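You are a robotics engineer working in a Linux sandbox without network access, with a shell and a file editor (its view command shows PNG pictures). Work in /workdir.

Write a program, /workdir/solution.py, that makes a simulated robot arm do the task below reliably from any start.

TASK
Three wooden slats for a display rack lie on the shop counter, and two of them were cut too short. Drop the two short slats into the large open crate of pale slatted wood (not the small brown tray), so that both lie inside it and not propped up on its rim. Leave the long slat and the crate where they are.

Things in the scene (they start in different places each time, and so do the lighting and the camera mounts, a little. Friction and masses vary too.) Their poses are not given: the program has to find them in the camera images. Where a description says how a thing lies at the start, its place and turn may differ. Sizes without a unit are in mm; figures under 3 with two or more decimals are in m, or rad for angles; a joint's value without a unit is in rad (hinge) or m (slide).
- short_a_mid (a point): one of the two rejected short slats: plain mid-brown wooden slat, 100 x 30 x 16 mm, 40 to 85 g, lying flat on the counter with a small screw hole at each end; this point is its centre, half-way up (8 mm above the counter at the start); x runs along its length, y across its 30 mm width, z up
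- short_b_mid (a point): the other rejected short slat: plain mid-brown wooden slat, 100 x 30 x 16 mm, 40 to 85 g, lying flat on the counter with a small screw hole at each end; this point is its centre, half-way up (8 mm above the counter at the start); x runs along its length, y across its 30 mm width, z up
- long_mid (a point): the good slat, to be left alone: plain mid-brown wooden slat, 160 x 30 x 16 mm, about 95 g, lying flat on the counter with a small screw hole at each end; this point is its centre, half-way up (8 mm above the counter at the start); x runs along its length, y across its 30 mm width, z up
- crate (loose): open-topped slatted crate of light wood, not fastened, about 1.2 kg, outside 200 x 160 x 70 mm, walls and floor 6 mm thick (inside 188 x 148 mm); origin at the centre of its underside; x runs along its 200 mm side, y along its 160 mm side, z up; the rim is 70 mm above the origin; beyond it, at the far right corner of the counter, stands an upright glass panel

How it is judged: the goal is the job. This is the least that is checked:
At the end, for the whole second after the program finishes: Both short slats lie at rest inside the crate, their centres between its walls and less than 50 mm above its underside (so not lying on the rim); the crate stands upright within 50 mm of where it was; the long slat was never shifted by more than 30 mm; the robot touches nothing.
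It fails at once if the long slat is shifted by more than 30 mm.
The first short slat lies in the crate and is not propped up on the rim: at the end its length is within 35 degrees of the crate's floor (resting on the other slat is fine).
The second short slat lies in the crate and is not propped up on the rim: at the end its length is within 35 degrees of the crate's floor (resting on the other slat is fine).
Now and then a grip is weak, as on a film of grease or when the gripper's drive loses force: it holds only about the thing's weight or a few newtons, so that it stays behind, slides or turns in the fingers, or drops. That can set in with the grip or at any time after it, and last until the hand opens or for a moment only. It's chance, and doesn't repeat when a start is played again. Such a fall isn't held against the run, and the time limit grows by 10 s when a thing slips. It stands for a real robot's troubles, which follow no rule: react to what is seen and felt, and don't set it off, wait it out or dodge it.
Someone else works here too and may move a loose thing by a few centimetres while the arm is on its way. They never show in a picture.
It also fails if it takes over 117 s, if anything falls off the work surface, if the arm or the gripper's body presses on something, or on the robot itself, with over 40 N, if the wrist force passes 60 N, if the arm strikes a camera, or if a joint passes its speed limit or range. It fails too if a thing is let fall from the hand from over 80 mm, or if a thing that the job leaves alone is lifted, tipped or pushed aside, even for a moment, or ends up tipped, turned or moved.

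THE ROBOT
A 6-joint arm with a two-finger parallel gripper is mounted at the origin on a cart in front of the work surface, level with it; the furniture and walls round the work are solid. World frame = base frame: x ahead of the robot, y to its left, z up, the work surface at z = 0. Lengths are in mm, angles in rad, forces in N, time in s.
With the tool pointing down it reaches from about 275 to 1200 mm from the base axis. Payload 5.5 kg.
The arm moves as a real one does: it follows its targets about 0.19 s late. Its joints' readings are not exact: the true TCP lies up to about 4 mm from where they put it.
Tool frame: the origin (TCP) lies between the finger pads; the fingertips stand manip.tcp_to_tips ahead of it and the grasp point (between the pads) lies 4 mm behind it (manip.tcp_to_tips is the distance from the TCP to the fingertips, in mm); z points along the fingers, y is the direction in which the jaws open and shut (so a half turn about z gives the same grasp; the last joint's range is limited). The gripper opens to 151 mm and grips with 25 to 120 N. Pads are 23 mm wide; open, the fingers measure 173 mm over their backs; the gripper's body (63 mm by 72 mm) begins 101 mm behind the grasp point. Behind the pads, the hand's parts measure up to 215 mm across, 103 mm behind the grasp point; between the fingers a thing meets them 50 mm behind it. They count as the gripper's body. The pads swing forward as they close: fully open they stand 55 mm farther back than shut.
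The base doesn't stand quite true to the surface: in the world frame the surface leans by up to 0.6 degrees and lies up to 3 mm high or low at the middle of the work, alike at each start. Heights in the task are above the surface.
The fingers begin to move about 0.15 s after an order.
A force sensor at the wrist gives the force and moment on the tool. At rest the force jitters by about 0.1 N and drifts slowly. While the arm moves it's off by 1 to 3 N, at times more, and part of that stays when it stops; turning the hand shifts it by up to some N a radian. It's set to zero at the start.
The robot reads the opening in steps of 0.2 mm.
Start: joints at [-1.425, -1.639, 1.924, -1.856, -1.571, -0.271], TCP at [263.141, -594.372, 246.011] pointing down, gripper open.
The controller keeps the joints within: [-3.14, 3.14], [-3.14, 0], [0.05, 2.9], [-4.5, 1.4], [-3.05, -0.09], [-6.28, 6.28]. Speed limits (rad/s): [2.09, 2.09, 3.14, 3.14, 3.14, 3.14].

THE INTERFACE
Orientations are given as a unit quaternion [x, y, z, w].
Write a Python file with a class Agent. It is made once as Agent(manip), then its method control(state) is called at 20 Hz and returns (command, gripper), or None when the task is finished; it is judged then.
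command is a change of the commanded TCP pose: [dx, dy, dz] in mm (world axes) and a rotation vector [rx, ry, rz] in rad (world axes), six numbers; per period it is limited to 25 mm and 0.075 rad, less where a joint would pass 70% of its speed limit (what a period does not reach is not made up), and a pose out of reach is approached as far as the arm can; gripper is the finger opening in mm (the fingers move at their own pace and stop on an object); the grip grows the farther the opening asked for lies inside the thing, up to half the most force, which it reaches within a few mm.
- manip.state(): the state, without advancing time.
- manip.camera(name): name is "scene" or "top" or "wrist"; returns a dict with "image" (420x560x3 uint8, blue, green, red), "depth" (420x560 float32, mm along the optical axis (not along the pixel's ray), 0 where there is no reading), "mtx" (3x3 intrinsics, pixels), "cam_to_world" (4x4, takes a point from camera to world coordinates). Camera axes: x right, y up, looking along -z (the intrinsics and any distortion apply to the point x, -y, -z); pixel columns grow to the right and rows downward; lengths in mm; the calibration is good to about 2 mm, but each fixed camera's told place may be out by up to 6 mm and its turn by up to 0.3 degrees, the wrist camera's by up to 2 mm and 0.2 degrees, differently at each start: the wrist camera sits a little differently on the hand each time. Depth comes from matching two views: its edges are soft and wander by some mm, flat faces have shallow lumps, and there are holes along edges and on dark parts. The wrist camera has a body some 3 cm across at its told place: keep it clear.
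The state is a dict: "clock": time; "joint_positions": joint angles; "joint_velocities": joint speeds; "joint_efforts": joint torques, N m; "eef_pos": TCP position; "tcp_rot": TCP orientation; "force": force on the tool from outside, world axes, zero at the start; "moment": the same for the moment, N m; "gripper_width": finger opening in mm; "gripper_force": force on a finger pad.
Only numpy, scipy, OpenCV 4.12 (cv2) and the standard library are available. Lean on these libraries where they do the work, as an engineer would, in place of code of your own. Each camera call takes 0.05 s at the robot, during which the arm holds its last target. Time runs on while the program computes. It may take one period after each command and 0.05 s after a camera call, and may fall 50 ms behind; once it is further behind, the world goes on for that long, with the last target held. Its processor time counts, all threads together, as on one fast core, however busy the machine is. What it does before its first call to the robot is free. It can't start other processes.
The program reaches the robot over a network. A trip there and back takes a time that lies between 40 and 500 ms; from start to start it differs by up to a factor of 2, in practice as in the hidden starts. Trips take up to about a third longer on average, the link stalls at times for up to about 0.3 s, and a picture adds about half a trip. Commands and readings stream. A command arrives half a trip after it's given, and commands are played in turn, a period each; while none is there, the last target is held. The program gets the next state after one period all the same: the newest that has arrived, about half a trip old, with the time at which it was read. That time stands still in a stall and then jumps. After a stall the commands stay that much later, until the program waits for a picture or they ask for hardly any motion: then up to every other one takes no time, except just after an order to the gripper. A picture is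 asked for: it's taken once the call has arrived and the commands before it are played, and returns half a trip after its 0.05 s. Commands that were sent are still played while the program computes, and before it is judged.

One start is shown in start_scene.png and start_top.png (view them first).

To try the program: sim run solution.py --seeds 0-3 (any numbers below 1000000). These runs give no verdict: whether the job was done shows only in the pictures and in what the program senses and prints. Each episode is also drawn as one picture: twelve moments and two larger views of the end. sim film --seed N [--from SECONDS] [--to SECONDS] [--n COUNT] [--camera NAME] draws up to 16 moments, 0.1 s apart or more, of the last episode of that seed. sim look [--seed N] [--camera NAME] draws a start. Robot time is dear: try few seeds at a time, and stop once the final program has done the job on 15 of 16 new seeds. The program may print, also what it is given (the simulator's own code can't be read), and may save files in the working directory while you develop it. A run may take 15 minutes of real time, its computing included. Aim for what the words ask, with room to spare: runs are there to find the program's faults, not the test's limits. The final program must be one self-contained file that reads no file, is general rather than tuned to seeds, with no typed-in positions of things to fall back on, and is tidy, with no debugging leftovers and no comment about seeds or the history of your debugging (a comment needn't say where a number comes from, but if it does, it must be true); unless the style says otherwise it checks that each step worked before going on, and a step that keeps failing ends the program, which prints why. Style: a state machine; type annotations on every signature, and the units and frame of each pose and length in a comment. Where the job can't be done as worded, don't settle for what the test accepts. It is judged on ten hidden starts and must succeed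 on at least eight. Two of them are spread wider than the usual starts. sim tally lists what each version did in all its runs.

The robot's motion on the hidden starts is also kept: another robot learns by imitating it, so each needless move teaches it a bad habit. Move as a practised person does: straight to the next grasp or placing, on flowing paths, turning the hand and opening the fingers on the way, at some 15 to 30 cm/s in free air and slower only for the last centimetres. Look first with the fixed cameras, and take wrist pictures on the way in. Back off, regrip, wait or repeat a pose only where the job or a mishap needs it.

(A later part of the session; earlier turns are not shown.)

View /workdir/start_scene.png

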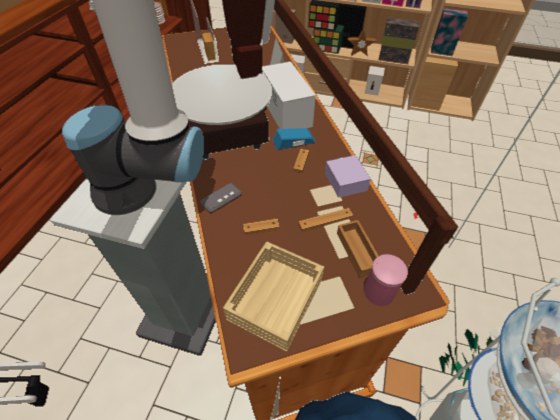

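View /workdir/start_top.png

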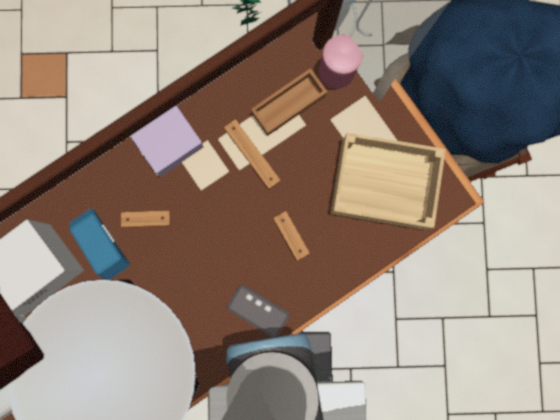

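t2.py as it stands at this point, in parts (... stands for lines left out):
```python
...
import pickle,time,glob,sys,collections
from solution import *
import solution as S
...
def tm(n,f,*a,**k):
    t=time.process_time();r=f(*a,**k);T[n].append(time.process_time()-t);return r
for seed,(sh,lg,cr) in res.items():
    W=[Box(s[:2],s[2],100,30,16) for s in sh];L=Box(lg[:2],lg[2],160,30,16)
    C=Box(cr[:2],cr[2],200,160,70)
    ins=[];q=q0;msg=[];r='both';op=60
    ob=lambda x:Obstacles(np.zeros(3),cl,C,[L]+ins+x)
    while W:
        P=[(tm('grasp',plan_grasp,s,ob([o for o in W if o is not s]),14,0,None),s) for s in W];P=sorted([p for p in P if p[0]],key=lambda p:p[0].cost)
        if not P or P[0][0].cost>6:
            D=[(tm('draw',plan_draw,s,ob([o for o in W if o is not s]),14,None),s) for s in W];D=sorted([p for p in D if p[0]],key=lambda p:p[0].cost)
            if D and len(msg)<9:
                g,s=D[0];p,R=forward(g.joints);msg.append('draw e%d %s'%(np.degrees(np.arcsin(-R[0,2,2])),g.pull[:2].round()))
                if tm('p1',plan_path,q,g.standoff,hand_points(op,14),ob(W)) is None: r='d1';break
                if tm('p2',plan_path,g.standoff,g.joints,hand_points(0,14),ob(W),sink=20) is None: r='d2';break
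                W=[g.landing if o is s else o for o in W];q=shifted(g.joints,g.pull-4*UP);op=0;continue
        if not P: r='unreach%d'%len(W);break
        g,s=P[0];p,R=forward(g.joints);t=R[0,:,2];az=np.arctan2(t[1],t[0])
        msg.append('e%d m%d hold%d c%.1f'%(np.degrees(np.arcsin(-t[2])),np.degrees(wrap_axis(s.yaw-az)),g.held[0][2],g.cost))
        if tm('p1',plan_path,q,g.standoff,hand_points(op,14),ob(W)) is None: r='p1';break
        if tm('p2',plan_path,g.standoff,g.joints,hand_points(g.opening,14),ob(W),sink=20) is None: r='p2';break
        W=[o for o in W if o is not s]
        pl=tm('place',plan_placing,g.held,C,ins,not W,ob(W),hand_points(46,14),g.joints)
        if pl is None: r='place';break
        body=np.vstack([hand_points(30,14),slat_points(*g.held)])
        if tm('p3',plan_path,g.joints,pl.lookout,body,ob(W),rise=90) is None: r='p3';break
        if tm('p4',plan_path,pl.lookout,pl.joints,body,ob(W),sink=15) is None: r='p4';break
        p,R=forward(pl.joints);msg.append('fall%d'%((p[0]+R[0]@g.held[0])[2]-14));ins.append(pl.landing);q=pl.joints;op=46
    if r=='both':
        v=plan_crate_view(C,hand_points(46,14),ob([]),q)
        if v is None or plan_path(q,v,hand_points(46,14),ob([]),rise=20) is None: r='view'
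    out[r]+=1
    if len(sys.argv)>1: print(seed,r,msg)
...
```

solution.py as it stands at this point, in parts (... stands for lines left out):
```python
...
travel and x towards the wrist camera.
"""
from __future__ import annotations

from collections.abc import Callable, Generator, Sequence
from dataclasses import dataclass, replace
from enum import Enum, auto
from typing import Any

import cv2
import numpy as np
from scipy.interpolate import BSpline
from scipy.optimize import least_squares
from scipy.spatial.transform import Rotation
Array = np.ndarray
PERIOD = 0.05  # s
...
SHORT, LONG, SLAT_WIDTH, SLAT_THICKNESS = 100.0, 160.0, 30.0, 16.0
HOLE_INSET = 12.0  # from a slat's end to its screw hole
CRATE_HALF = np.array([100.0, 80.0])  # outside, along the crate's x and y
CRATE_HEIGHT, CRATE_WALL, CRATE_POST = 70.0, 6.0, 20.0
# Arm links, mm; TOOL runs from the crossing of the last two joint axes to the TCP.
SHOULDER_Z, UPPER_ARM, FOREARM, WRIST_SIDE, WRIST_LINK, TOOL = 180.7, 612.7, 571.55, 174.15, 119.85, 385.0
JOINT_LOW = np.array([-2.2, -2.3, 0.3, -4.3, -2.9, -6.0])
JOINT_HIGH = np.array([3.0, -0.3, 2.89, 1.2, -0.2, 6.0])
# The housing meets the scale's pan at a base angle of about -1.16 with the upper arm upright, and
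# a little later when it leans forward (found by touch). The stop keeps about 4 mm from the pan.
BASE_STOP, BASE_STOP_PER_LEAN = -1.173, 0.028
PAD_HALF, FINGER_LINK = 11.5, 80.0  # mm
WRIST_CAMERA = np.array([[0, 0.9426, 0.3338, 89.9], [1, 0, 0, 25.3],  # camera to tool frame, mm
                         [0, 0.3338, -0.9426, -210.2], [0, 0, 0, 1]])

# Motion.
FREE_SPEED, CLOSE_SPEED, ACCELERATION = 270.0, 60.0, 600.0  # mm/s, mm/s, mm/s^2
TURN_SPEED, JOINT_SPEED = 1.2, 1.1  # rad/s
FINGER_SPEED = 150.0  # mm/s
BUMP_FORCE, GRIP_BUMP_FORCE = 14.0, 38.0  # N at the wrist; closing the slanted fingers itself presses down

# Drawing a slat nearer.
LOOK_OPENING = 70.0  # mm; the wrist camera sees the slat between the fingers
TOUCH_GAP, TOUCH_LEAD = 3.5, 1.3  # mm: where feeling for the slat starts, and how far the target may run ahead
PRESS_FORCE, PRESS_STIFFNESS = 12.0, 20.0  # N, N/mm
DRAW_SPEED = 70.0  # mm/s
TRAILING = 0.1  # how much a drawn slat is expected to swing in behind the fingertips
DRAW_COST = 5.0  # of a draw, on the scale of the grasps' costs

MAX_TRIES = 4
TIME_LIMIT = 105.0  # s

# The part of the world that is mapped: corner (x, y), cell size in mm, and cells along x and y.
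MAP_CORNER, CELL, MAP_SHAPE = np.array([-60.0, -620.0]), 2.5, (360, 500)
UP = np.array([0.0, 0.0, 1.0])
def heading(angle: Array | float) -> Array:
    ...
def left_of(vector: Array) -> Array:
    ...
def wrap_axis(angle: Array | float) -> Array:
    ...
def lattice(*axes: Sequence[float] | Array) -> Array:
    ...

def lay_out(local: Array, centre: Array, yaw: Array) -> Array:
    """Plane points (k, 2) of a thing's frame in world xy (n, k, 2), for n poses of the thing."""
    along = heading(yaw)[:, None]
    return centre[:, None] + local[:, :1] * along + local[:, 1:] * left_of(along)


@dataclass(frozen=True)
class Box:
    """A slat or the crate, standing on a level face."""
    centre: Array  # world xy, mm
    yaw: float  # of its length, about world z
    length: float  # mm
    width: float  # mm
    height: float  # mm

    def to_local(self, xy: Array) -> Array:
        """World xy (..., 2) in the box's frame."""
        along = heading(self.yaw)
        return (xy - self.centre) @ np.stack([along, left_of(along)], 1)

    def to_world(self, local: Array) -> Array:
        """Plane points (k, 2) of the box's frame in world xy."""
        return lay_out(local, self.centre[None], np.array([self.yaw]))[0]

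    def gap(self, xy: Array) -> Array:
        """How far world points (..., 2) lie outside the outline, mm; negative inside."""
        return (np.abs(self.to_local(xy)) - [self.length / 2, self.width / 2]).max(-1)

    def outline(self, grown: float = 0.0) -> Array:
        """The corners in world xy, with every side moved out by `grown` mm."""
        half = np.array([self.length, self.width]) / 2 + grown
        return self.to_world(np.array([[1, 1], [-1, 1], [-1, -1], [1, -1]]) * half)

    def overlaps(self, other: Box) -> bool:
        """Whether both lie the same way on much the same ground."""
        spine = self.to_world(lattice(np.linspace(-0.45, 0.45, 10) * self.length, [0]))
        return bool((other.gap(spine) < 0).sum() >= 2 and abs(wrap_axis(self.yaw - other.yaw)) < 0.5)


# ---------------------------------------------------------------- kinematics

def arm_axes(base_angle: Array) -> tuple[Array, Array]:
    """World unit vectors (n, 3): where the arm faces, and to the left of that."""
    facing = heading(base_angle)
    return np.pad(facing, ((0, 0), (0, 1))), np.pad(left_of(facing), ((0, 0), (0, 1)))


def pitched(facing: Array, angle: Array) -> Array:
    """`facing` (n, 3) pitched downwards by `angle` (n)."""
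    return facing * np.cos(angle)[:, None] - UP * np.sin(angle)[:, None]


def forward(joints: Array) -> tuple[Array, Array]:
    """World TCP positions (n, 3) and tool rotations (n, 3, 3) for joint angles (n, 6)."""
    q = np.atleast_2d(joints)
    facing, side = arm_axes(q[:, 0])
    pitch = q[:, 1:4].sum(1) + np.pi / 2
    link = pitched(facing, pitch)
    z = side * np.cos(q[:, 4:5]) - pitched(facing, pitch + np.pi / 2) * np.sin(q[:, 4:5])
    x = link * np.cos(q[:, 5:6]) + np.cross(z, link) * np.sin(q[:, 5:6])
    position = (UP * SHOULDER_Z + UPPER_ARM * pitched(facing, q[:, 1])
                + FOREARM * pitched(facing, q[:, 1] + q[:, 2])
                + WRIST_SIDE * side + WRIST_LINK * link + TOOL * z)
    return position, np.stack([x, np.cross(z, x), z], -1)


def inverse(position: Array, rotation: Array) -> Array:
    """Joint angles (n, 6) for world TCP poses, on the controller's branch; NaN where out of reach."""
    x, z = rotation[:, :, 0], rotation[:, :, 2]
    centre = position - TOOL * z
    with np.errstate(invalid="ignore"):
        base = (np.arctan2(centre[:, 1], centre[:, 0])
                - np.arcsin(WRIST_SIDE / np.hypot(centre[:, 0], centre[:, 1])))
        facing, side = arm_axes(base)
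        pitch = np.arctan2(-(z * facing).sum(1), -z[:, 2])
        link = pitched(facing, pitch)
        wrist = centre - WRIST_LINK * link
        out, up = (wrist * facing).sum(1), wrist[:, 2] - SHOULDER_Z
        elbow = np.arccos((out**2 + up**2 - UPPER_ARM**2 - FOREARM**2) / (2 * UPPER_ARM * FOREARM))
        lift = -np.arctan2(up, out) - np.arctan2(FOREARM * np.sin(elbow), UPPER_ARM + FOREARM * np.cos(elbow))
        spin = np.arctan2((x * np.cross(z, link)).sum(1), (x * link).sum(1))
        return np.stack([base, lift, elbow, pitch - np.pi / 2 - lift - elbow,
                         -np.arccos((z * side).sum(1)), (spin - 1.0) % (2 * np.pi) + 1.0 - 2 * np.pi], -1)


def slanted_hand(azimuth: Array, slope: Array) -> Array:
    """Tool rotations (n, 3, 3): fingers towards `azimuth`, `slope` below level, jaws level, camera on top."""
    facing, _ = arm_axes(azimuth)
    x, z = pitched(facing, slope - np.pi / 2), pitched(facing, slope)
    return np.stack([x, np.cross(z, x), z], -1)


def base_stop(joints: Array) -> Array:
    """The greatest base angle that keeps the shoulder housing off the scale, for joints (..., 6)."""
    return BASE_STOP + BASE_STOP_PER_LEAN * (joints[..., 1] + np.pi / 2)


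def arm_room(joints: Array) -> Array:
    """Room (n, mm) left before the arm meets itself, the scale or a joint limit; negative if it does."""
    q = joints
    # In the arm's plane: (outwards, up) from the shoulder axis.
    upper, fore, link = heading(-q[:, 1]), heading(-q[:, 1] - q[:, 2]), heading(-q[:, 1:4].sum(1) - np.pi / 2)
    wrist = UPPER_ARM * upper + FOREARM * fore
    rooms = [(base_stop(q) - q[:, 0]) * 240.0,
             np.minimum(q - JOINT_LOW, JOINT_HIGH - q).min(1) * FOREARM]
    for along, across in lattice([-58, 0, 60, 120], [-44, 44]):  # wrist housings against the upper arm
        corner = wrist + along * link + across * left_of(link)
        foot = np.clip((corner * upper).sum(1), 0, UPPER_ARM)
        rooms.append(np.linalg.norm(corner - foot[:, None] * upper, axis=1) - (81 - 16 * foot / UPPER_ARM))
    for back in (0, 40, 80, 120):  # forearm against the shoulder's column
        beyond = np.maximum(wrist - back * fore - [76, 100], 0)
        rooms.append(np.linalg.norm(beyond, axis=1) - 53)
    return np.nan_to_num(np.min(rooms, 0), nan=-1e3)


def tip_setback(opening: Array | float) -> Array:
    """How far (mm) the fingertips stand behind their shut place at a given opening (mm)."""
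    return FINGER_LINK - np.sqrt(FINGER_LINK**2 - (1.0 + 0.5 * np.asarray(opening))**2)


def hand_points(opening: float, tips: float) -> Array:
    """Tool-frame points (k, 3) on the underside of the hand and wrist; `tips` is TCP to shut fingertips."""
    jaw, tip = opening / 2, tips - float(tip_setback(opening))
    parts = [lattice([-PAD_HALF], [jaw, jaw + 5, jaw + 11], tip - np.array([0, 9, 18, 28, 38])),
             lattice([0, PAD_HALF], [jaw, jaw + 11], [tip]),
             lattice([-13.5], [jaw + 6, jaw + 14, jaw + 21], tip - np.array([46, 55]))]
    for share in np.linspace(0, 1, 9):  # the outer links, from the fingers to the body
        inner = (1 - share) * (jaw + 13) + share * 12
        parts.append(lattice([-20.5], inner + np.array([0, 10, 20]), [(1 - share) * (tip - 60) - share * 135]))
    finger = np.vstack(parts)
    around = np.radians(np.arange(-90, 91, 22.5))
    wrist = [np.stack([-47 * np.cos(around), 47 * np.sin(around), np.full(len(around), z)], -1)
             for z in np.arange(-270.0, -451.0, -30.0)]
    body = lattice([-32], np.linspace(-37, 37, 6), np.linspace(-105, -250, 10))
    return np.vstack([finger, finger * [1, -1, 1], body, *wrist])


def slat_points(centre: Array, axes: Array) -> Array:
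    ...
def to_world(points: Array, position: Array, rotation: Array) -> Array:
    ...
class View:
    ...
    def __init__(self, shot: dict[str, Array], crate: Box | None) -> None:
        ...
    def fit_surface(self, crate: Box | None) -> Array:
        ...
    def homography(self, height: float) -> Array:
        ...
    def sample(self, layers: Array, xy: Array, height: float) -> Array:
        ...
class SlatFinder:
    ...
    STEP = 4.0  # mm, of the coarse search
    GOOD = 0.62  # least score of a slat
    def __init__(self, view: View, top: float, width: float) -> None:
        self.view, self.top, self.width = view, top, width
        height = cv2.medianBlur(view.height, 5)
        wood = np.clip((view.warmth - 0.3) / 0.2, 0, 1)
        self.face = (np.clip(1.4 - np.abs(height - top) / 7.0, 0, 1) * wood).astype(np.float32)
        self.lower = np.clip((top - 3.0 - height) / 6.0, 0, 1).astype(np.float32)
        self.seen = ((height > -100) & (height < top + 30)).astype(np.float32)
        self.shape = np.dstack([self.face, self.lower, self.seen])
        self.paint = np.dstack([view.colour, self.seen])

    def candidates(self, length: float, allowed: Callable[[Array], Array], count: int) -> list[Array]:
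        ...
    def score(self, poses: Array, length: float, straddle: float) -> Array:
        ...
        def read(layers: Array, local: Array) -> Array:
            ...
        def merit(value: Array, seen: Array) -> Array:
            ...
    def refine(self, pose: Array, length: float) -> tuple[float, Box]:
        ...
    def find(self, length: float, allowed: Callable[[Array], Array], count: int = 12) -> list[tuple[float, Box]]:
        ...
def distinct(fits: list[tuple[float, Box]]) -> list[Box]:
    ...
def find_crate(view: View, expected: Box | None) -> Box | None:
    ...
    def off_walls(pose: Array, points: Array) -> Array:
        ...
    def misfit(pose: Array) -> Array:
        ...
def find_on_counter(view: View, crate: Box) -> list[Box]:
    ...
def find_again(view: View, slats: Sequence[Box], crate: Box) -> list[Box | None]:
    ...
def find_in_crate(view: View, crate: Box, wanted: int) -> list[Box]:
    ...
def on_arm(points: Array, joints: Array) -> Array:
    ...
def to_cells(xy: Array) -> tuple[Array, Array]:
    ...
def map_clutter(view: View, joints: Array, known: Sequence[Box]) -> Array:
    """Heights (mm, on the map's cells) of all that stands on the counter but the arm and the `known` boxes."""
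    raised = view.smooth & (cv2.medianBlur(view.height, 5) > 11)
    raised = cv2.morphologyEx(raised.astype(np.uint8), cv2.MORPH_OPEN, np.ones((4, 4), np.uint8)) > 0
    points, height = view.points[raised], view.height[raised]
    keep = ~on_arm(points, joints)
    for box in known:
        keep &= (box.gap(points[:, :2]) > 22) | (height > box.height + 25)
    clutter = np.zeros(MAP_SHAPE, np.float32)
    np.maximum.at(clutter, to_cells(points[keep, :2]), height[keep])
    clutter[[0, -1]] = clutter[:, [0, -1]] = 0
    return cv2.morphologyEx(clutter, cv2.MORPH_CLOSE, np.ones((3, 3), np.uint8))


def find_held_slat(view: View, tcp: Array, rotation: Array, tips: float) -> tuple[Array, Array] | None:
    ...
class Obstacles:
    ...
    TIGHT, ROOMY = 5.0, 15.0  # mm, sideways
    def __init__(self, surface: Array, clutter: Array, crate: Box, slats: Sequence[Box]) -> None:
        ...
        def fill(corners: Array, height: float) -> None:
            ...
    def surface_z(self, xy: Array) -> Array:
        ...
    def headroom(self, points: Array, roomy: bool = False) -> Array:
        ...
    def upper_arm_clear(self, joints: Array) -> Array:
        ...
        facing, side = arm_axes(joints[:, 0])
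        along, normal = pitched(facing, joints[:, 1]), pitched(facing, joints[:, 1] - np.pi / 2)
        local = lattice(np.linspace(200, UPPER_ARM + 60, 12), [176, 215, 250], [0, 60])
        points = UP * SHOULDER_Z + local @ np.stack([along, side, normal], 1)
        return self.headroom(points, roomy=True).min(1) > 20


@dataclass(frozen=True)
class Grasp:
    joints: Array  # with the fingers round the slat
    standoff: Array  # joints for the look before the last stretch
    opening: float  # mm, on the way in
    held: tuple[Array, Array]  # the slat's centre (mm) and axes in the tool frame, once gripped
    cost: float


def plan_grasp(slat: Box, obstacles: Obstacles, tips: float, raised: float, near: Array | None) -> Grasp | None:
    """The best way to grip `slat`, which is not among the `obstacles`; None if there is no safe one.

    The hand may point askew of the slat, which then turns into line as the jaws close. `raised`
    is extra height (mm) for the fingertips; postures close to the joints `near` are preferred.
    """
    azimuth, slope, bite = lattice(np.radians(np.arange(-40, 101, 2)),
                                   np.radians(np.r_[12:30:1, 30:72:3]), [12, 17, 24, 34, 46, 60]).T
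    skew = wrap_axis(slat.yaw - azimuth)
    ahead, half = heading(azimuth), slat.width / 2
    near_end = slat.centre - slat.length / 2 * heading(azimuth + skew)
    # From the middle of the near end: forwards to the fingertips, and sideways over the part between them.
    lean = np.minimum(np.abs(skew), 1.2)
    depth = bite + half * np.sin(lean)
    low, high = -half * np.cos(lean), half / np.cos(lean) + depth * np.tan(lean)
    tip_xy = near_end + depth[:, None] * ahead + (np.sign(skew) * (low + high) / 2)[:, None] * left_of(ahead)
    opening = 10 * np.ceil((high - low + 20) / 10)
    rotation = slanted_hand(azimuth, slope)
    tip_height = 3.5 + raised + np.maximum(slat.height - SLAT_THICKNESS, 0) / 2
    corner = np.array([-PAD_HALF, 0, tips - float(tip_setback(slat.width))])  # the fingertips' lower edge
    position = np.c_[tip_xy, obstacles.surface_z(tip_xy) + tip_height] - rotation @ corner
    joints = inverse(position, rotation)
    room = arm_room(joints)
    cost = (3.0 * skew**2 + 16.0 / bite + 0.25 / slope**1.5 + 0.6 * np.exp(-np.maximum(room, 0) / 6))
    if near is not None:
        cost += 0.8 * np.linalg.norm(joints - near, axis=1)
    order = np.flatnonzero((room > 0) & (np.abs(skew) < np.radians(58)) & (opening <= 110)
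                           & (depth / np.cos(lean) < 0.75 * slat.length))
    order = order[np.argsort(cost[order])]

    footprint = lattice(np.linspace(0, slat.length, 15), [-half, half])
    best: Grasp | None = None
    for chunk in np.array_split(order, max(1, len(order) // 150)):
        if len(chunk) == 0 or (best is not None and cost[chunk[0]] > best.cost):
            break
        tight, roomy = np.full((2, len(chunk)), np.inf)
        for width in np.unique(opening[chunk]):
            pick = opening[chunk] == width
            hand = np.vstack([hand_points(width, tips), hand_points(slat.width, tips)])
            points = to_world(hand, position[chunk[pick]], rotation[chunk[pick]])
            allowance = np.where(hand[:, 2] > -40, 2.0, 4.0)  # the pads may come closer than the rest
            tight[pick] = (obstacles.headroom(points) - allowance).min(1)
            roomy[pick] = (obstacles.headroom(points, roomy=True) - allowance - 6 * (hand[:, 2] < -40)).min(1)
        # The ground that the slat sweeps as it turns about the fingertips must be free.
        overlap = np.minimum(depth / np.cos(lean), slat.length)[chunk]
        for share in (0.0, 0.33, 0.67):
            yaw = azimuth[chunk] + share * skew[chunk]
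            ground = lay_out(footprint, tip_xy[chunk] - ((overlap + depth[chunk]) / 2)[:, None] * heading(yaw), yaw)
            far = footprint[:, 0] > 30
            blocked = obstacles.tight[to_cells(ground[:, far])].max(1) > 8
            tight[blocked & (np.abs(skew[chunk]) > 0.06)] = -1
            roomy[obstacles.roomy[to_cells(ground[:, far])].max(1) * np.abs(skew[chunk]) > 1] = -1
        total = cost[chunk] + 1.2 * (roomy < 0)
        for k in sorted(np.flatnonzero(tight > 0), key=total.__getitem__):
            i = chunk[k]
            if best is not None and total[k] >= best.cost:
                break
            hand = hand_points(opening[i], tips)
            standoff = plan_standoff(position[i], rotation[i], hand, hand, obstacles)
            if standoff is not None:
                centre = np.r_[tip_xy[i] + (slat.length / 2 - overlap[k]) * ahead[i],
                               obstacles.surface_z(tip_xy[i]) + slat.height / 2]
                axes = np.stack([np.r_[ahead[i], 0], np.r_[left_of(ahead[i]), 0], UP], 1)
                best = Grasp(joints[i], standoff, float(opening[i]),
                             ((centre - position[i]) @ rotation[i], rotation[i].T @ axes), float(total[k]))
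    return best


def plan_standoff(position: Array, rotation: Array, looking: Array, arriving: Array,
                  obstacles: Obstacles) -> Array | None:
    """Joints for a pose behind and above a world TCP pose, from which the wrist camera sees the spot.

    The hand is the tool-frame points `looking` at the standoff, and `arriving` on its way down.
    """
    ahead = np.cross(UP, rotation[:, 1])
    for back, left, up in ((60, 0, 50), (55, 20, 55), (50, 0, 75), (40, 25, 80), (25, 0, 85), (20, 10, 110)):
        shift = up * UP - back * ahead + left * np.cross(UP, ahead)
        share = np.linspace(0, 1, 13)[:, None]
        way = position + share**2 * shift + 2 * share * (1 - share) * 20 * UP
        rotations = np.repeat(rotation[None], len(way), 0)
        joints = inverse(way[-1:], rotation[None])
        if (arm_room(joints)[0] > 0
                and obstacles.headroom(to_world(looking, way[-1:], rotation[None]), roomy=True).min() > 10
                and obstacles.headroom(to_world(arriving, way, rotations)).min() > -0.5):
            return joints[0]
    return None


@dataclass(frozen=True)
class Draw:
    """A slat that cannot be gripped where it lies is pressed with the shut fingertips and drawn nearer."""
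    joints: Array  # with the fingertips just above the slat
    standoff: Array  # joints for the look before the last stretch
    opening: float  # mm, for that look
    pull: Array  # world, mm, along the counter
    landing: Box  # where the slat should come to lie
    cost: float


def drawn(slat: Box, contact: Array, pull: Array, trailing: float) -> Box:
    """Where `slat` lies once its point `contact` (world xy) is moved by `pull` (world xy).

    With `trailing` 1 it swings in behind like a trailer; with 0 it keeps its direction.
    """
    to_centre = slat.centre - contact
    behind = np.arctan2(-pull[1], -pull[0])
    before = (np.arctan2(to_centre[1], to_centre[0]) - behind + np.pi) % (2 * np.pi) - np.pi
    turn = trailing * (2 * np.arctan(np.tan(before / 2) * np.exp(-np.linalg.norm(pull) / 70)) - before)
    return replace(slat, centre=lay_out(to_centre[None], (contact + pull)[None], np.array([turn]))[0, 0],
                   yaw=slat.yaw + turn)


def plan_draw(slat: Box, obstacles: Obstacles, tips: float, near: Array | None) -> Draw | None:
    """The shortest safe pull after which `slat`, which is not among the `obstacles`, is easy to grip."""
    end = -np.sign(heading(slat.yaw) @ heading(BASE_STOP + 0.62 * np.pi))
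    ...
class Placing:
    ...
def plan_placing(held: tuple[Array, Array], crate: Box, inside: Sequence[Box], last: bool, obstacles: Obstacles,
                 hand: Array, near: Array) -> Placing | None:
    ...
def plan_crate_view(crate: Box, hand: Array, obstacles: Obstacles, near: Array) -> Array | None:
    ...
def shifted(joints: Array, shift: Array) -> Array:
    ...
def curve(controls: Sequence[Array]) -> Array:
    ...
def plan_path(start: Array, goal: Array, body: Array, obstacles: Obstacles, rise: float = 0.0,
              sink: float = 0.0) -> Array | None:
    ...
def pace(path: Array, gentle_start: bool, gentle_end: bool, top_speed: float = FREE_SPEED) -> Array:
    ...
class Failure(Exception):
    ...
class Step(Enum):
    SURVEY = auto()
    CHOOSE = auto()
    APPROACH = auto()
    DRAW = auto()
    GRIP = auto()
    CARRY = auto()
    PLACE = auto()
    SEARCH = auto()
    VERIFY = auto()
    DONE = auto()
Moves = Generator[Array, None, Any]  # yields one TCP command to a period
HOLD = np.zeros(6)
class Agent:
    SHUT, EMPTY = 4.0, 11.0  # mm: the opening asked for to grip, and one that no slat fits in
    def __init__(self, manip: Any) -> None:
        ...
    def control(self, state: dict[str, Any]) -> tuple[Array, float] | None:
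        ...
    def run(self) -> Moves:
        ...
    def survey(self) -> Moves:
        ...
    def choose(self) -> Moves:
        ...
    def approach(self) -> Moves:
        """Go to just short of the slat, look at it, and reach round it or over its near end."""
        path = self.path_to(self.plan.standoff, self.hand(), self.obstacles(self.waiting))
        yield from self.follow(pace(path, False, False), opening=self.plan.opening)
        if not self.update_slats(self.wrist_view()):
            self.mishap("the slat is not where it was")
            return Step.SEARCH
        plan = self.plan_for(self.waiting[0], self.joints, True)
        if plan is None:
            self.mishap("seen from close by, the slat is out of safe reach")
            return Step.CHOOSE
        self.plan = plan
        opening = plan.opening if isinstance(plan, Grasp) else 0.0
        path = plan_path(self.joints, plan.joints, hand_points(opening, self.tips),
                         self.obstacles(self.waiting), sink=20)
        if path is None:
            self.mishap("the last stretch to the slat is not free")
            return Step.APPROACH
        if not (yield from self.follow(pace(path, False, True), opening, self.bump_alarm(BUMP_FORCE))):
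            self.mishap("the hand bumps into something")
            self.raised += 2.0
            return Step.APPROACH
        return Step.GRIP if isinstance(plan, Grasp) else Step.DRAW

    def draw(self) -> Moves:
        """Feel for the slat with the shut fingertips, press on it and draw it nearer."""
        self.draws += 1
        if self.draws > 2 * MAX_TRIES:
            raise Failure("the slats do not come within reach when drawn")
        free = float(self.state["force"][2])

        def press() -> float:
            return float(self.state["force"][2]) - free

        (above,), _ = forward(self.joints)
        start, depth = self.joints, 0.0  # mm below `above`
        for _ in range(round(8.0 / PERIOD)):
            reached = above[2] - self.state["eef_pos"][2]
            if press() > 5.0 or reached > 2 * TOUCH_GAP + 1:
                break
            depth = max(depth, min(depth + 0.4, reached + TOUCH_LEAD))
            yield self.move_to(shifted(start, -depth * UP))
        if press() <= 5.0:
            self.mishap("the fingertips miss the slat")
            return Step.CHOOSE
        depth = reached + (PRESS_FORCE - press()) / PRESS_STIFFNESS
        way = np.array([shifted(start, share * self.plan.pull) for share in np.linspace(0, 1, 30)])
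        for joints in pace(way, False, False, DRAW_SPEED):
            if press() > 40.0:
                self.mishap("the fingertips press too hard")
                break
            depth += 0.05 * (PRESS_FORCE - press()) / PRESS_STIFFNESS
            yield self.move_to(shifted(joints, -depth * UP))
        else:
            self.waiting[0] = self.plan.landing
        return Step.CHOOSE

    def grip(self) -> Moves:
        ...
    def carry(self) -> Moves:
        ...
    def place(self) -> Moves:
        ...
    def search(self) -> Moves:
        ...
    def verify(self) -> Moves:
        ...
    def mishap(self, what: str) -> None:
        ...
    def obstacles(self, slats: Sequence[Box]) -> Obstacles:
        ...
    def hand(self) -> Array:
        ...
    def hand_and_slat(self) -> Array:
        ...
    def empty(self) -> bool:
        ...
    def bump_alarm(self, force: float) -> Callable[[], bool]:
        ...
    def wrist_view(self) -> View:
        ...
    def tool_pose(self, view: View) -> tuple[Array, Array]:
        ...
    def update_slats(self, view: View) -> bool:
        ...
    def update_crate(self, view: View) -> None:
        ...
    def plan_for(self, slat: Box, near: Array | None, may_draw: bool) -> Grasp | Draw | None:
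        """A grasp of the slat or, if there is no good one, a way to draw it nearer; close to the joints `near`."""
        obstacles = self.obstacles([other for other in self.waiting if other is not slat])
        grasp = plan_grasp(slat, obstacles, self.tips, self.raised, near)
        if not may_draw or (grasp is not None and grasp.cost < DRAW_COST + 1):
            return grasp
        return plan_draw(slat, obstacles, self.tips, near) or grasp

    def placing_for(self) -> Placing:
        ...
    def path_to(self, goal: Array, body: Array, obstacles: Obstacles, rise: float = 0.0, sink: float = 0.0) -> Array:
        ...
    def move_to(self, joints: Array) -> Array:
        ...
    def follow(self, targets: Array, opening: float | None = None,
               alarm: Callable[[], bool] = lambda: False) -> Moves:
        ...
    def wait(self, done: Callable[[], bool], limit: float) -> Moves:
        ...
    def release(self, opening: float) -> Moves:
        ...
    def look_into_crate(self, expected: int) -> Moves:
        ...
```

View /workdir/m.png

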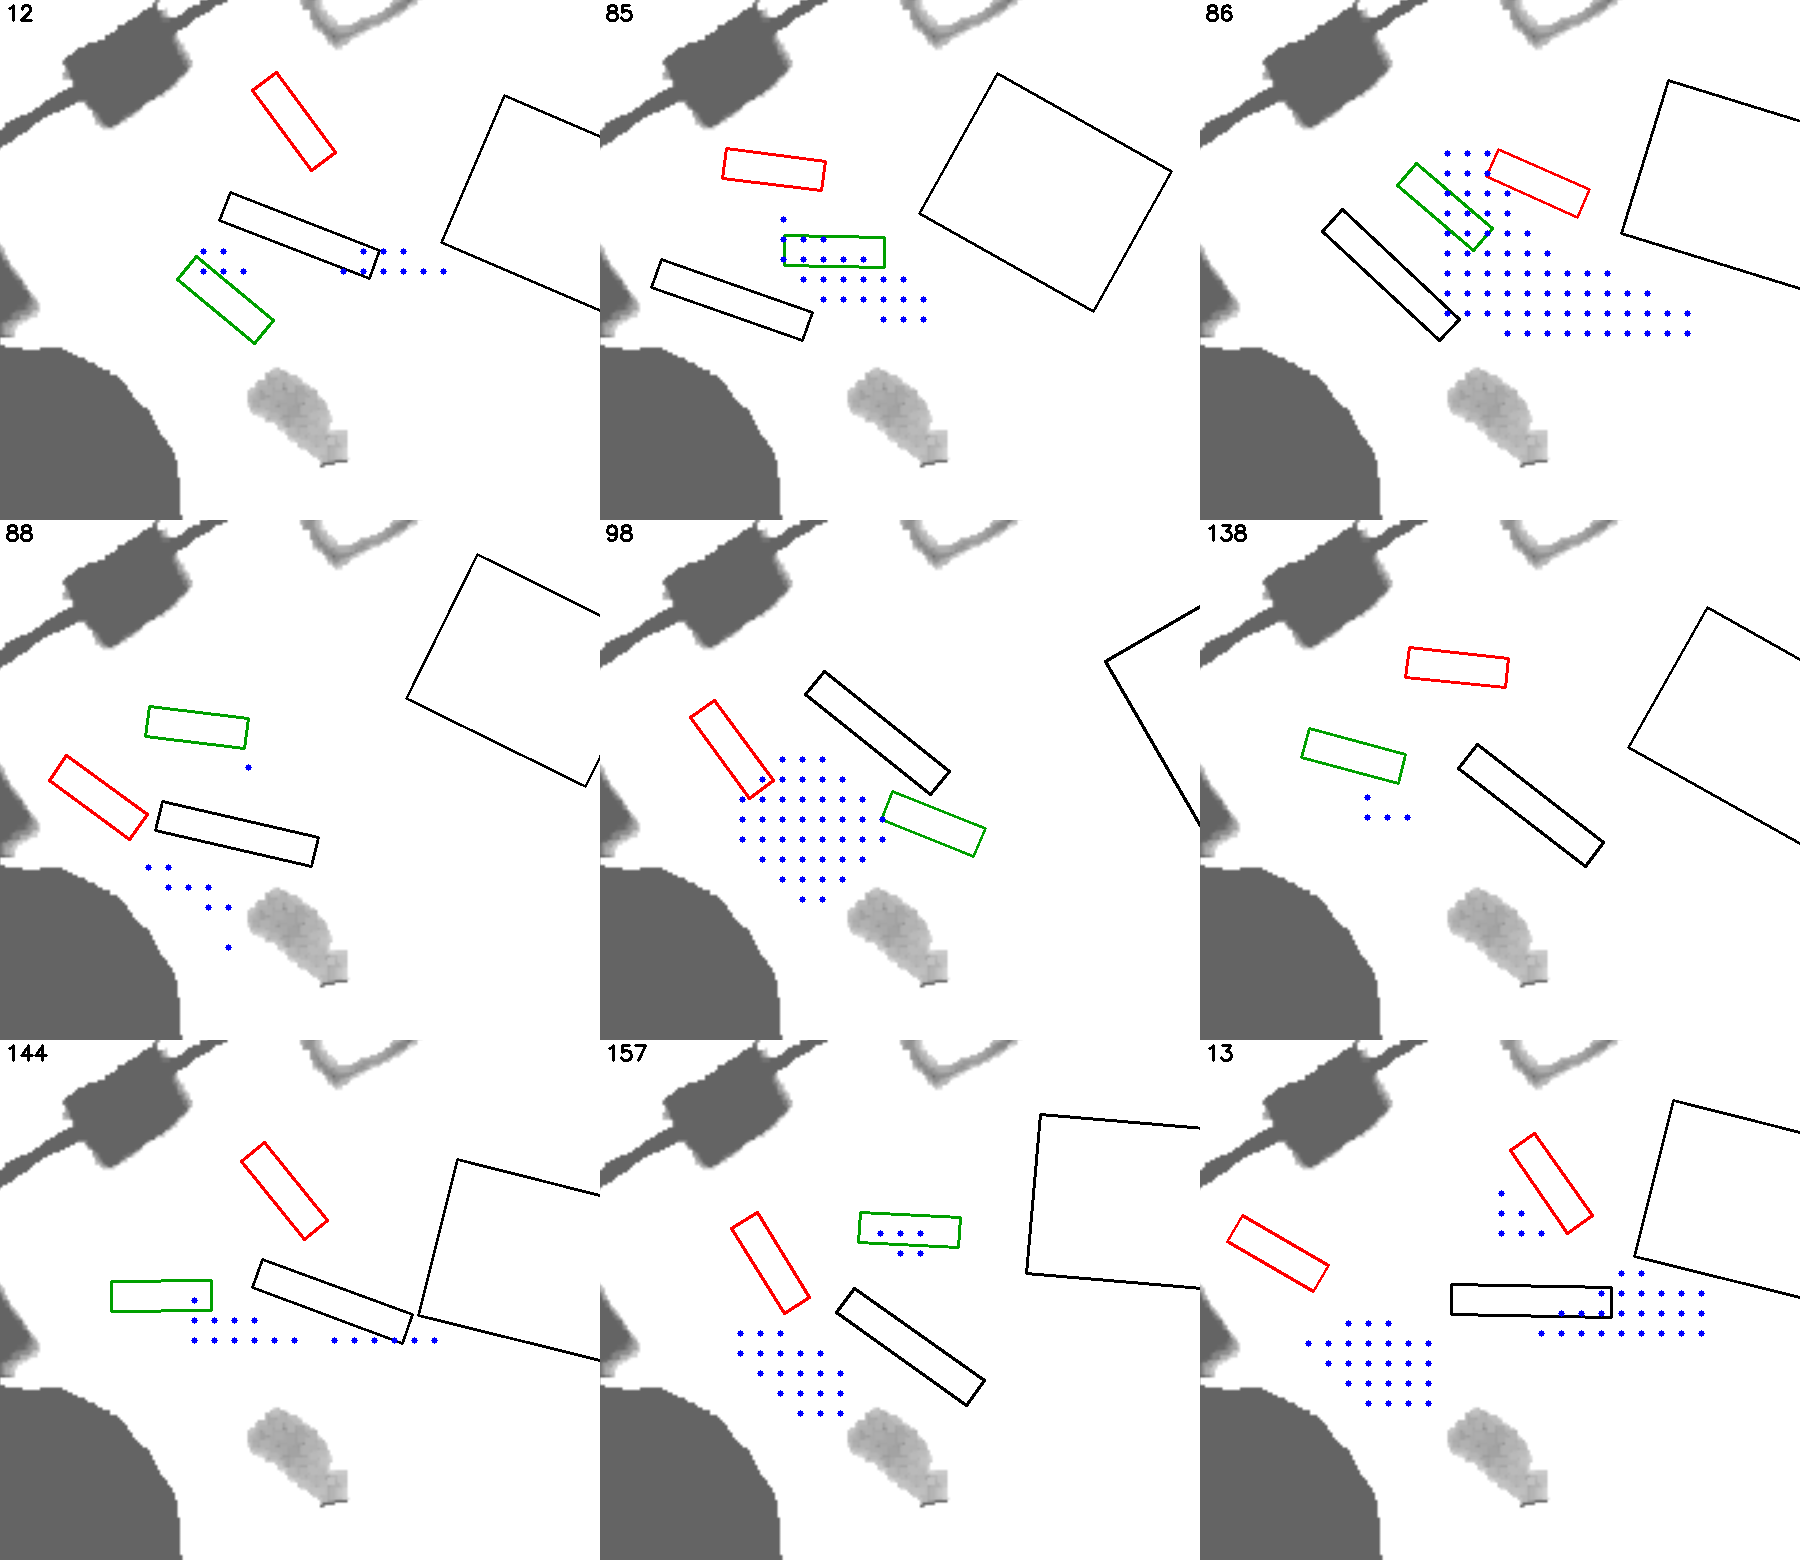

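```bash
cd /workdir; python3 - <<'E'
s=open('solution.py').read()
def rep(a,b):
    global s
    assert s.count(a)>=1,a
    s=s.replace(a,b)
a=s.index('@dataclass(frozen=True)\nclass Draw');b=s.index('@dataclass(frozen=True)\nclass Placing')
s=s[:a]+'''@dataclass(frozen=True)
class Draw:
    """A slat that cannot be gripped where it lies is pressed with a fingertip and drawn nearer."""
    joints: Array  # with the fingertip just above the slat
    standoff: Array  # joints for the look before the last stretch
    opening: float  # mm, while drawing
    pull: Array  # world, mm, along the counter
    landing: Box  # where the slat should come to lie
    cost: float


@dataclass(frozen=True)
class Touches:
    """Safe poses with a fingertip on a slat's near end, the best first."""
    position: Array  # of the TCP, world (n, 3), mm
    rotation: Array  # of the tool (n, 3, 3)
    contact: Array  # world xy (n, 2), mm
    opening: float  # mm
    cost: float  # of the best


def plan_touches(slat: Box, opening: float, roll: float, obstacles: Obstacles, tips: float,
                 near: Array | None) -> Touches | None:
    """Ways to press on `slat`: with both fingertips or, the hand rolled by `roll`, with the right one alone."""
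    end = -np.sign(heading(slat.yaw) @ heading(BASE_STOP + 0.62 * np.pi))
    azimuth, slope, inset, side = lattice(np.radians(np.r_[-10:20:3, 20:60:1, 60:76:3]),
                                          np.radians(np.r_[5:18:1, 18:41:3]), [4.5, 8, 14], [-1, 1]).T
    contact = slat.to_world(np.c_[end * (slat.length / 2 - inset), side * np.maximum(slat.width / 2 - inset, 0)])
    rotation = slanted_hand(azimuth, slope) @ Rotation.from_euler("z", roll).as_matrix()
    tip = np.array([-PAD_HALF, opening / 2 + PAD_THICKNESS if roll else 0, tips - float(tip_setback(opening))])
    position = np.c_[contact, obstacles.surface_z(contact) + slat.height] - rotation @ tip
    joints = inverse(position, rotation)
    room = arm_room(joints)
    cost = 6.0 / inset + 0.12 / slope + 0.4 * np.exp(-np.maximum(room, 0) / 6)
    if near is not None:
        cost += 0.5 * np.linalg.norm(joints - near, axis=1)
    order = np.flatnonzero(room > 0)
    order = order[np.argsort(cost[order])][:2000]
    hand = hand_points(opening, tips)
    points = to_world(hand, position[order], rotation[order])
    over_slat = (slat.gap(points[..., :2]) < 3) & (hand[:, 2] < -40)
    free = (obstacles.headroom(points) - slat.height * over_slat).min(1) > 3.0
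    order = order[free]
    cost[order] += 0.6 * (obstacles.headroom(points[free], roomy=True).min(1) < 6)
    order = order[np.argsort(cost[order])][:60]
    if len(order) == 0:
        return None
    return Touches(position[order], rotation[order], contact[order], opening, float(cost[order[0]]))


def drawn(slat: Box, contact: Array, pull: Array, trailing: float) -> Box:
    """Where `slat` lies once its point `contact` (world xy) is moved by `pull` (world xy).

    With `trailing` 1 it swings in behind like a trailer; with 0 it keeps its direction.
    """
    to_centre = slat.centre - contact
    behind = np.arctan2(-pull[1], -pull[0])
    before = (np.arctan2(to_centre[1], to_centre[0]) - behind + np.pi) % (2 * np.pi) - np.pi
    turn = trailing * (2 * np.arctan(np.tan(before / 2) * np.exp(-np.linalg.norm(pull) / 70)) - before)
    return replace(slat, centre=lay_out(to_centre[None], (contact + pull)[None], np.array([turn]))[0, 0],
                   yaw=slat.yaw + turn)


def plan_pull(slat: Box, touches: Touches, obstacles: Obstacles, tips: float) -> Draw | None:
    """The shortest safe pull after which `slat` is easy to grip, or as much of it as one touch can make."""
    hand, looking = hand_points(touches.opening, tips), hand_points(LOOK_OPENING, tips)
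    least, likely, most = TRAILING_ONE_TIP if touches.opening else TRAILING_TWO_TIPS
    outline = lattice(np.linspace(-0.5, 0.5, 15) * slat.length, np.array([-0.5, 0.5]) * slat.width)
    best: Draw | None = None
    for direction in np.radians([-130, -150, -110, -170, -90, 170, -70, 145, 120]):
        step = PULL_STEP * np.r_[heading(direction), heading(direction) @ obstacles.surface[:2]]
        able, made, cramped = np.ones(len(touches.position), bool), 0, False
        for count in range(1, 20):
            base = DRAW_COST + touches.cost + count * PULL_STEP / 60
            if best is not None and base + 1.5 > best.cost:
                break
            ground = np.vstack([drawn(slat, touches.contact[0], count * step[:2], trailing).to_world(outline)
                                for trailing in (least, most)])
            if obstacles.tight[to_cells(ground)].max() > 8:
                break
            cramped = cramped or (count > 1 and obstacles.roomy[to_cells(ground)].max() > 8)
            if made == count - 1:
                moved = touches.position + count * step
                still = (able & (arm_room(inverse(moved, touches.rotation)) > 0)
                         & (obstacles.headroom(to_world(hand, moved, touches.rotation)).min(1) > 3.0))
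                if still.any():
                    able, made = still, count
            if made < min(count, 2):
                break
            if count not in (3, 5, 7, 9, 12, 15, 19):
                continue
            grasp = plan_grasp(drawn(slat, touches.contact[0], count * step[:2], likely), obstacles, tips, 0.0, None)
            if grasp is None:
                continue
            total = base + grasp.cost + 0.7 * cramped + 3.0 * (made < count)
            for i in np.flatnonzero(able)[:8] if best is None or total < best.cost else []:
                above, rotation = touches.position[i] + TOUCH_GAP * UP, touches.rotation[i]
                standoff = plan_standoff(above, rotation, looking, hand, obstacles)
                if standoff is not None:
                    best = Draw(inverse(above[None], rotation[None])[0], standoff, touches.opening, made * step,
                                drawn(slat, touches.contact[i], made * step[:2], likely), total)
                    break
    return best


def plan_draw(slat: Box, obstacles: Obstacles, tips: float, near: Array | None) -> Draw | None:
    """How to draw `slat`, which is not among the `obstacles`, to where it can be gripped; None if there is no way.

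    Both fingertips hold it best. With one tip of the open hand, the hand's body keeps further from the crate.
    """
    for opening, roll in ((0.0, 0.0), (50.0, 0.35), (90.0, 0.35)):
        touches = plan_touches(slat, opening, roll, obstacles, tips, near)
        draw = None if touches is None else plan_pull(slat, touches, obstacles, tips)
        if draw is not None:
            return draw
    return None


'''+s[b:]
rep("TRAILING = 0.1  # how much a drawn slat is expected to swing in behind the fingertips\n","""PULL_STEP = 10.0  # mm
# How much a drawn slat swings in behind the contact (0 to 1): least, likely and most.
TRAILING_TWO_TIPS, TRAILING_ONE_TIP = (0.0, 0.1, 0.5), (0.0, 0.5, 1.0)
""")
rep("PAD_HALF, FINGER_LINK = 11.5, 80.0  # mm","PAD_HALF, PAD_THICKNESS, FINGER_LINK = 11.5, 11.0, 80.0  # mm")
rep("jaw + 5, jaw + 11]","jaw + PAD_THICKNESS / 2, jaw + PAD_THICKNESS]");rep("[jaw, jaw + 11], [tip]","[jaw, jaw + PAD_THICKNESS], [tip]")
rep("def hand_points(","@lru_cache\ndef hand_points(");rep("from typing import","from functools import lru_cache\nfrom typing import")
rep('''    ahead = np.cross(UP, rotation[:, 1])
    for back''','''    ahead = np.r_[rotation[:2, 2], 0] / np.hypot(*rotation[:2, 2])
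    for back''')
rep('''    azimuth, slope, bite = lattice(np.radians(np.arange(-40, 101, 2)),
                                   np.radians(np.r_[12:30:1, 30:72:3]), [12, 17, 24, 34, 46, 60]).T
''','''    azimuths = np.radians(np.arange(-30, 81, 2))
    azimuth, slope, bite = lattice(azimuths[np.abs(wrap_axis(slat.yaw - azimuths)) < np.radians(58)],
                                   np.radians(np.r_[12:27:1, 27:72:3]), [12, 17, 24, 34, 46, 60]).T
''')
rep('''(room > 0) & (np.abs(skew) < np.radians(58)) & (opening <= 110)
                           & (depth''','''(room > 0) & (opening <= 110) & (depth''')
rep("lean = np.minimum(np.abs(skew), 1.2)","lean = np.abs(skew)")
rep('''    raised = view.smooth & (cv2.medianBlur(view.height, 5) > 11)
    raised = cv2.morphologyEx(raised.astype(np.uint8), cv2.MORPH_OPEN, np.ones((4, 4), np.uint8)) > 0
    points, height = view.points[raised], view.height[raised]
    keep = ~on_arm(points, joints)
''','''    height = cv2.medianBlur(view.height, 5)
    raised = view.valid & (height > 11)
    arm = np.zeros(height.shape, np.uint8)
    arm[raised] = on_arm(view.points[raised], joints)
    raised &= view.smooth & (cv2.dilate(arm, np.ones((11, 11), np.uint8)) == 0)
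    raised = cv2.morphologyEx(raised.astype(np.uint8), cv2.MORPH_OPEN, np.ones((4, 4), np.uint8)) > 0
    points, height = view.points[raised], height[raised]
    keep = np.ones(len(points), bool)
''')
rep("TOUCH_GAP, TOUCH_LEAD = 3.5, 1.3","TOUCH_GAP, TOUCH_LEAD = 3.0, 1.1")
rep("PRESS_FORCE, PRESS_STIFFNESS = 12.0, 20.0","TOUCH_FORCE, PRESS_FORCE, PRESS_STIFFNESS = 2.5, 14.0, 40.0");rep("40.0  # N, N/mm","40.0  # N, N, N/mm")
rep("yield from self.follow(pace(path, False, False), opening=self.plan.opening)","yield from self.follow(pace(path, False, False),\n                               self.plan.opening if isinstance(self.plan, Grasp) else LOOK_OPENING)")
rep('''        opening = plan.opening if isinstance(plan, Grasp) else 0.0
        path = plan_path(self.joints, plan.joints, hand_points(opening, self.tips),''','''        path = plan_path(self.joints, plan.joints, hand_points(plan.opening, self.tips),''')
rep("pace(path, False, True), opening, self","pace(path, False, True), plan.opening, self")
rep("with the shut fingertips, press","with the fingertips, press")
rep('''            if press() > 5.0 or reached > 2 * TOUCH_GAP + 1:
                break
''','''            if reached < -0.5 and press() < 5.0:  # still on the way down: the sensor's offset keeps changing
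                free += press()
            if press() > TOUCH_FORCE or reached > TOUCH_GAP + 5:
                break
''')
rep("if press() <= 5.0:","if press() <= TOUCH_FORCE:")
rep('''            depth += 0.05 * (PRESS_FORCE - press()) / PRESS_STIFFNESS
''','''            depth += 0.04 * (PRESS_FORCE - press()) / PRESS_STIFFNESS
''')
rep("if press() > 40.0:","if press() > 45.0:")
rep("grasp.cost < DRAW_COST + 1)","grasp.cost < DRAW_COST + 1.5)")
open('solution.py','w').write(s)
s=open('t2.py').read()
s=s.replace("'draw e%d %s'%(","'draw w%d e%d %s'%(g.opening,").replace("g.joints,hand_points(0,14)","g.joints,hand_points(g.opening,14)").replace("op=0;continue","op=g.opening;continue").replace("if len(sys.argv)>1:","if len(sys.argv)>1 and (r not in('both','unreach1','unreach2') or 'w50' in str(msg) or 'w90' in str(msg) or str(msg).count('draw')>2):")
open('t2.py','w').write(s)
E
export OMP_NUM_THREADS=1 OPENBLAS_NUM_THREADS=1; python3 t2.py v | tail -100
```

```text
0.059667523
12 p3 ['e29 m-7 hold11 c1.1']
13 d2 ['draw w0 e30 [-10.  17.]']
14 unreach1 ['draw w50 e8 [-69. -12.]', 'draw w50 e21 [-15.  26.]', 'e25 m24 hold32 c4.0', 'fall29']
15 p1 ['e19 m-17 hold29 c2.4', 'fall31', 'e22 m14 hold41 c2.8']
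16 p3 ['e33 m-10 hold20 c1.3']
18 p1 ['e39 m-2 hold1 c0.8', 'fall41', 'e27 m14 hold20 c1.6']
19 p3 ['draw w50 e18 [-26. -15.]', 'e26 m-7 hold37 c3.5']
22 d1 ['e30 m14 hold8 c1.3', 'fall30', 'draw w50 e11 [-58. -69.]']
28 p1 ['draw w50 e27 [  0. -30.]', 'e22 m-17 hold35 c2.3']
31 d1 ['e33 m3 hold30 c1.6', 'fall22', 'draw w90 e10 [  0. -60.]']
32 d1 ['e35 m3 hold0 c0.8', 'fall18', 'draw w90 e6 [-77. -92.]']
33 p3 ['draw w0 e16 [  0. -20.]', 'draw w0 e21 [-61. -35.]', 'e42 m-3 hold33 c1.4']
34 d1 ['e23 m20 hold17 c2.0', 'fall29', 'draw w50 e16 [-30.   5.]']
35 p3 ['e20 m32 hold35 c4.7']
36 p2 ['e30 m13 hold28 c1.6', 'fall27', 'e24 m50 hold-9 c5.1']
37 p3 ['e19 m-16 hold30 c3.7']
38 p3 ['e25 m17 hold19 c1.7']
39 p3 ['e33 m-4 hold12 c2.3']
41 p3 ['e23 m45 hold-2 c3.7']
42 d1 ['e14 m36 hold28 c6.0', 'fall30', 'draw w50 e21 [-17. -47.]']
45 p3 ['e29 m12 hold20 c2.6']
46 both ['e18 m40 hold31 c4.4', 'fall31', 'draw w50 e9 [-89.  16.]', 'e19 m7 hold23 c1.8', 'fall32']
48 d2 ['e45 m-7 hold0 c0.7', 'fall13', 'draw w50 e12 [-32. -38.]']
49 d1 ['e30 m20 hold5 c1.6', 'fall44', 'draw w50 e24 [-30.  -5.]']
53 p3 ['e24 m32 hold10 c3.7']
54 d1 ['e30 m17 hold7 c1.3', 'fall51', 'draw w90 e10 [-58. -69.]']
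56 p2 ['draw w0 e13 [-45. -54.]', 'e23 m28 hold13 c3.9']
61 d1 ['e21 m48 hold-6 c5.4', 'fall26', 'draw w0 e15 [ 10. -28.]']
65 p1 ['e39 m3 hold0 c0.8', 'fall9', 'e24 m4 hold33 c1.8']
66 d2 ['e25 m24 hold3 c1.9', 'fall36', 'draw w50 e5 [-20.  -3.]']
67 p3 ['e18 m2 hold41 c4.0', 'fall30', 'draw w0 e16 [  0. -70.]', 'e36 m0 hold40 c2.2']
68 p3 ['e29 m22 hold25 c2.0', 'fall28', 'e36 m6 hold0 c2.1']
70 d2 ['e25 m-27 hold36 c4.3', 'fall27', 'draw w50 e15 [-69.  12.]']
71 p3 ['e38 m6 hold11 c0.9', 'fall39', 'e27 m-4 hold23 c2.6']
72 p2 ['e25 m-8 hold11 c2.5']
73 d1 ['e47 m0 hold2 c0.6', 'fall39', 'draw w0 e13 [-17. -47.]']
74 d2 ['e29 m17 hold7 c1.4', 'fall17', 'draw w50 e9 [-32. -38.]']
75 p3 ['e33 m18 hold26 c2.0']
76 p3 ['draw w0 e20 [  0. -30.]', 'e23 m19 hold6 c3.1']
77 d1 ['e48 m0 hold2 c0.6', 'fall41', 'draw w50 e7 [-77. -92.]']
80 p3 ['e21 m33 hold34 c4.9']
83 p1 ['e33 m4 hold30 c1.4', 'fall28', 'draw w0 e16 [-17. -47.]', 'e22 m5 hold33 c1.9']
84 d2 ['e45 m-2 hold1 c0.7', 'fall11', 'draw w90 e8 [-77. -92.]']
85 p3 ['draw w50 e21 [-26. -15.]', 'e25 m25 hold2 c3.1']
86 both ['e22 m1 hold34 c3.1', 'fall29', 'draw w50 e33 [-89. -16.]', 'e42 m7 hold10 c0.8', 'fall28']
91 d1 ['e33 m14 hold-3 c1.1', 'fall49', 'draw w50 e18 [-30.  -5.]']
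92 p1 ['e42 m2 hold1 c0.7', 'fall20', 'e26 m5 hold32 c3.2']
95 place ['e20 m17 hold36 c3.8']
98 d1 ['e36 m2 hold22 c1.0', 'fall25', 'draw w50 e8 [-32. -38.]']
99 p3 ['e29 m17 hold27 c1.7']
101 p3 ['draw w0 e17 [-32. -38.]', 'e24 m29 hold23 c3.7']
102 p3 ['e25 m10 hold10 c2.6']
105 d2 ['e27 m2 hold23 c1.4', 'fall26', 'draw w0 e9 [-25.  17.]']
106 p1 ['draw w0 e20 [  0. -70.]', 'e36 m2 hold0 c0.8', 'fall12', 'draw w0 e16 [ 10. -28.]', 'e29 m-3 hold12 c1.2']
107 p3 ['e24 m6 hold23 c2.8']
108 p3 ['draw w50 e21 [-30.   5.]', 'e25 m-2 hold33 c2.9']
109 p2 ['e33 m12 hold-2 c1.1', 'fall48', 'e14 m-8 hold40 c4.6']
112 d1 ['e29 m-16 hold34 c1.8', 'fall25', 'draw w50 e13 [-58. -69.]']
114 p3 ['e25 m18 hold18 c1.7', 'fall36', 'e30 m37 hold17 c3.2']
118 d1 ['e22 m-1 hold34 c1.9', 'fall29', 'draw w50 e8 [-58. -69.]']
119 p3 ['e26 m-4 hold23 c1.4']
122 d1 ['e30 m-13 hold35 c3.0', 'fall25', 'draw w50 e8 [  0. -40.]']
123 p1 ['e35 m-5 hold0 c0.8', 'fall23', 'draw w50 e33 [-118.  -21.]', 'e45 m-9 hold25 c1.1']
126 p3 ['e20 m38 hold25 c4.9']
129 p3 ['e26 m30 hold12 c3.5']
130 p1 ['e35 m12 hold27 c2.6', 'fall24', 'e26 m23 hold4 c2.9']
131 p3 ['e29 m32 hold-2 c2.1']
135 p3 ['e25 m-3 hold23 c2.7']
136 d2 ['draw w50 e13 [-49.  -9.]']
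138 p3 ['draw w50 e10 [-58. -69.]', 'e25 m6 hold0 c2.6']
139 both ['e19 m-11 hold31 c3.6', 'fall27', 'draw w50 e13 [-118.  -21.]', 'e39 m-2 hold1 c0.7', 'fall42']
142 d2 ['draw w0 e24 [-122. -146.]', 'e30 m30 hold0 c2.0', 'fall37', 'draw w0 e13 [-45. -54.]']
143 p3 ['e24 m-7 hold22 c2.9']
144 d2 ['draw w0 e13 [-26. -15.]']
145 p3 ['e24 m24 hold3 c3.2']
146 p3 ['draw w50 e17 [-49.  -9.]', 'e25 m8 hold31 c2.9']
147 p2 ['e39 m8 hold0 c2.3']
155 p3 ['e29 m22 hold32 c3.3']
156 p3 ['draw w50 e17 [-49.   9.]', 'e25 m-11 hold21 c2.9']
158 p3 ['draw w0 e36 [ 10. -28.]', 'draw w0 e39 [-25.  17.]', 'e27 m55 hold-2 c5.6']
159 d1 ['draw w0 e14 [-15.  26.]', 'e29 m33 hold-2 c3.4', 'fall17', 'draw w50 e15 [-10. -28.]']
160 p3 ['e36 m7 hold0 c0.9', 'fall12', 'draw w0 e21 [-49.  -9.]', 'e26 m-15 hold19 c2.7']
164 d1 ['e29 m-7 hold11 c1.2', 'fall17', 'draw w90 e14 [-17. -47.]']
166 p3 ['e26 m14 hold19 c1.5', 'fall26', 'e30 m-5 hold12 c2.5']
169 p3 ['e26 m24 hold3 c3.0']
170 p3 ['draw w0 e20 [-49.  -9.]', 'e24 m36 hold7 c3.9']
Counter({'p3': 40, 'both': 30, 'unreach1': 23, 'd1': 17, 'd2': 10, 'p1': 9, 'p2': 5, 'unreach2': 5, 'place': 1}) {'grasp': (np.float64(0.02), 0.35), 'p1': (np.float64(0.02), 0.14), 'p2': (np.float64(0.01), 0.14), 'place': (np.float64(0.02), 0.03), 'p3': (np.float64(0.04), 0.16), 'draw': (np.float64(0.61), 2.77), 'p4': (np.float64(0.0), 0.0)}
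```

View /workdir/m.png

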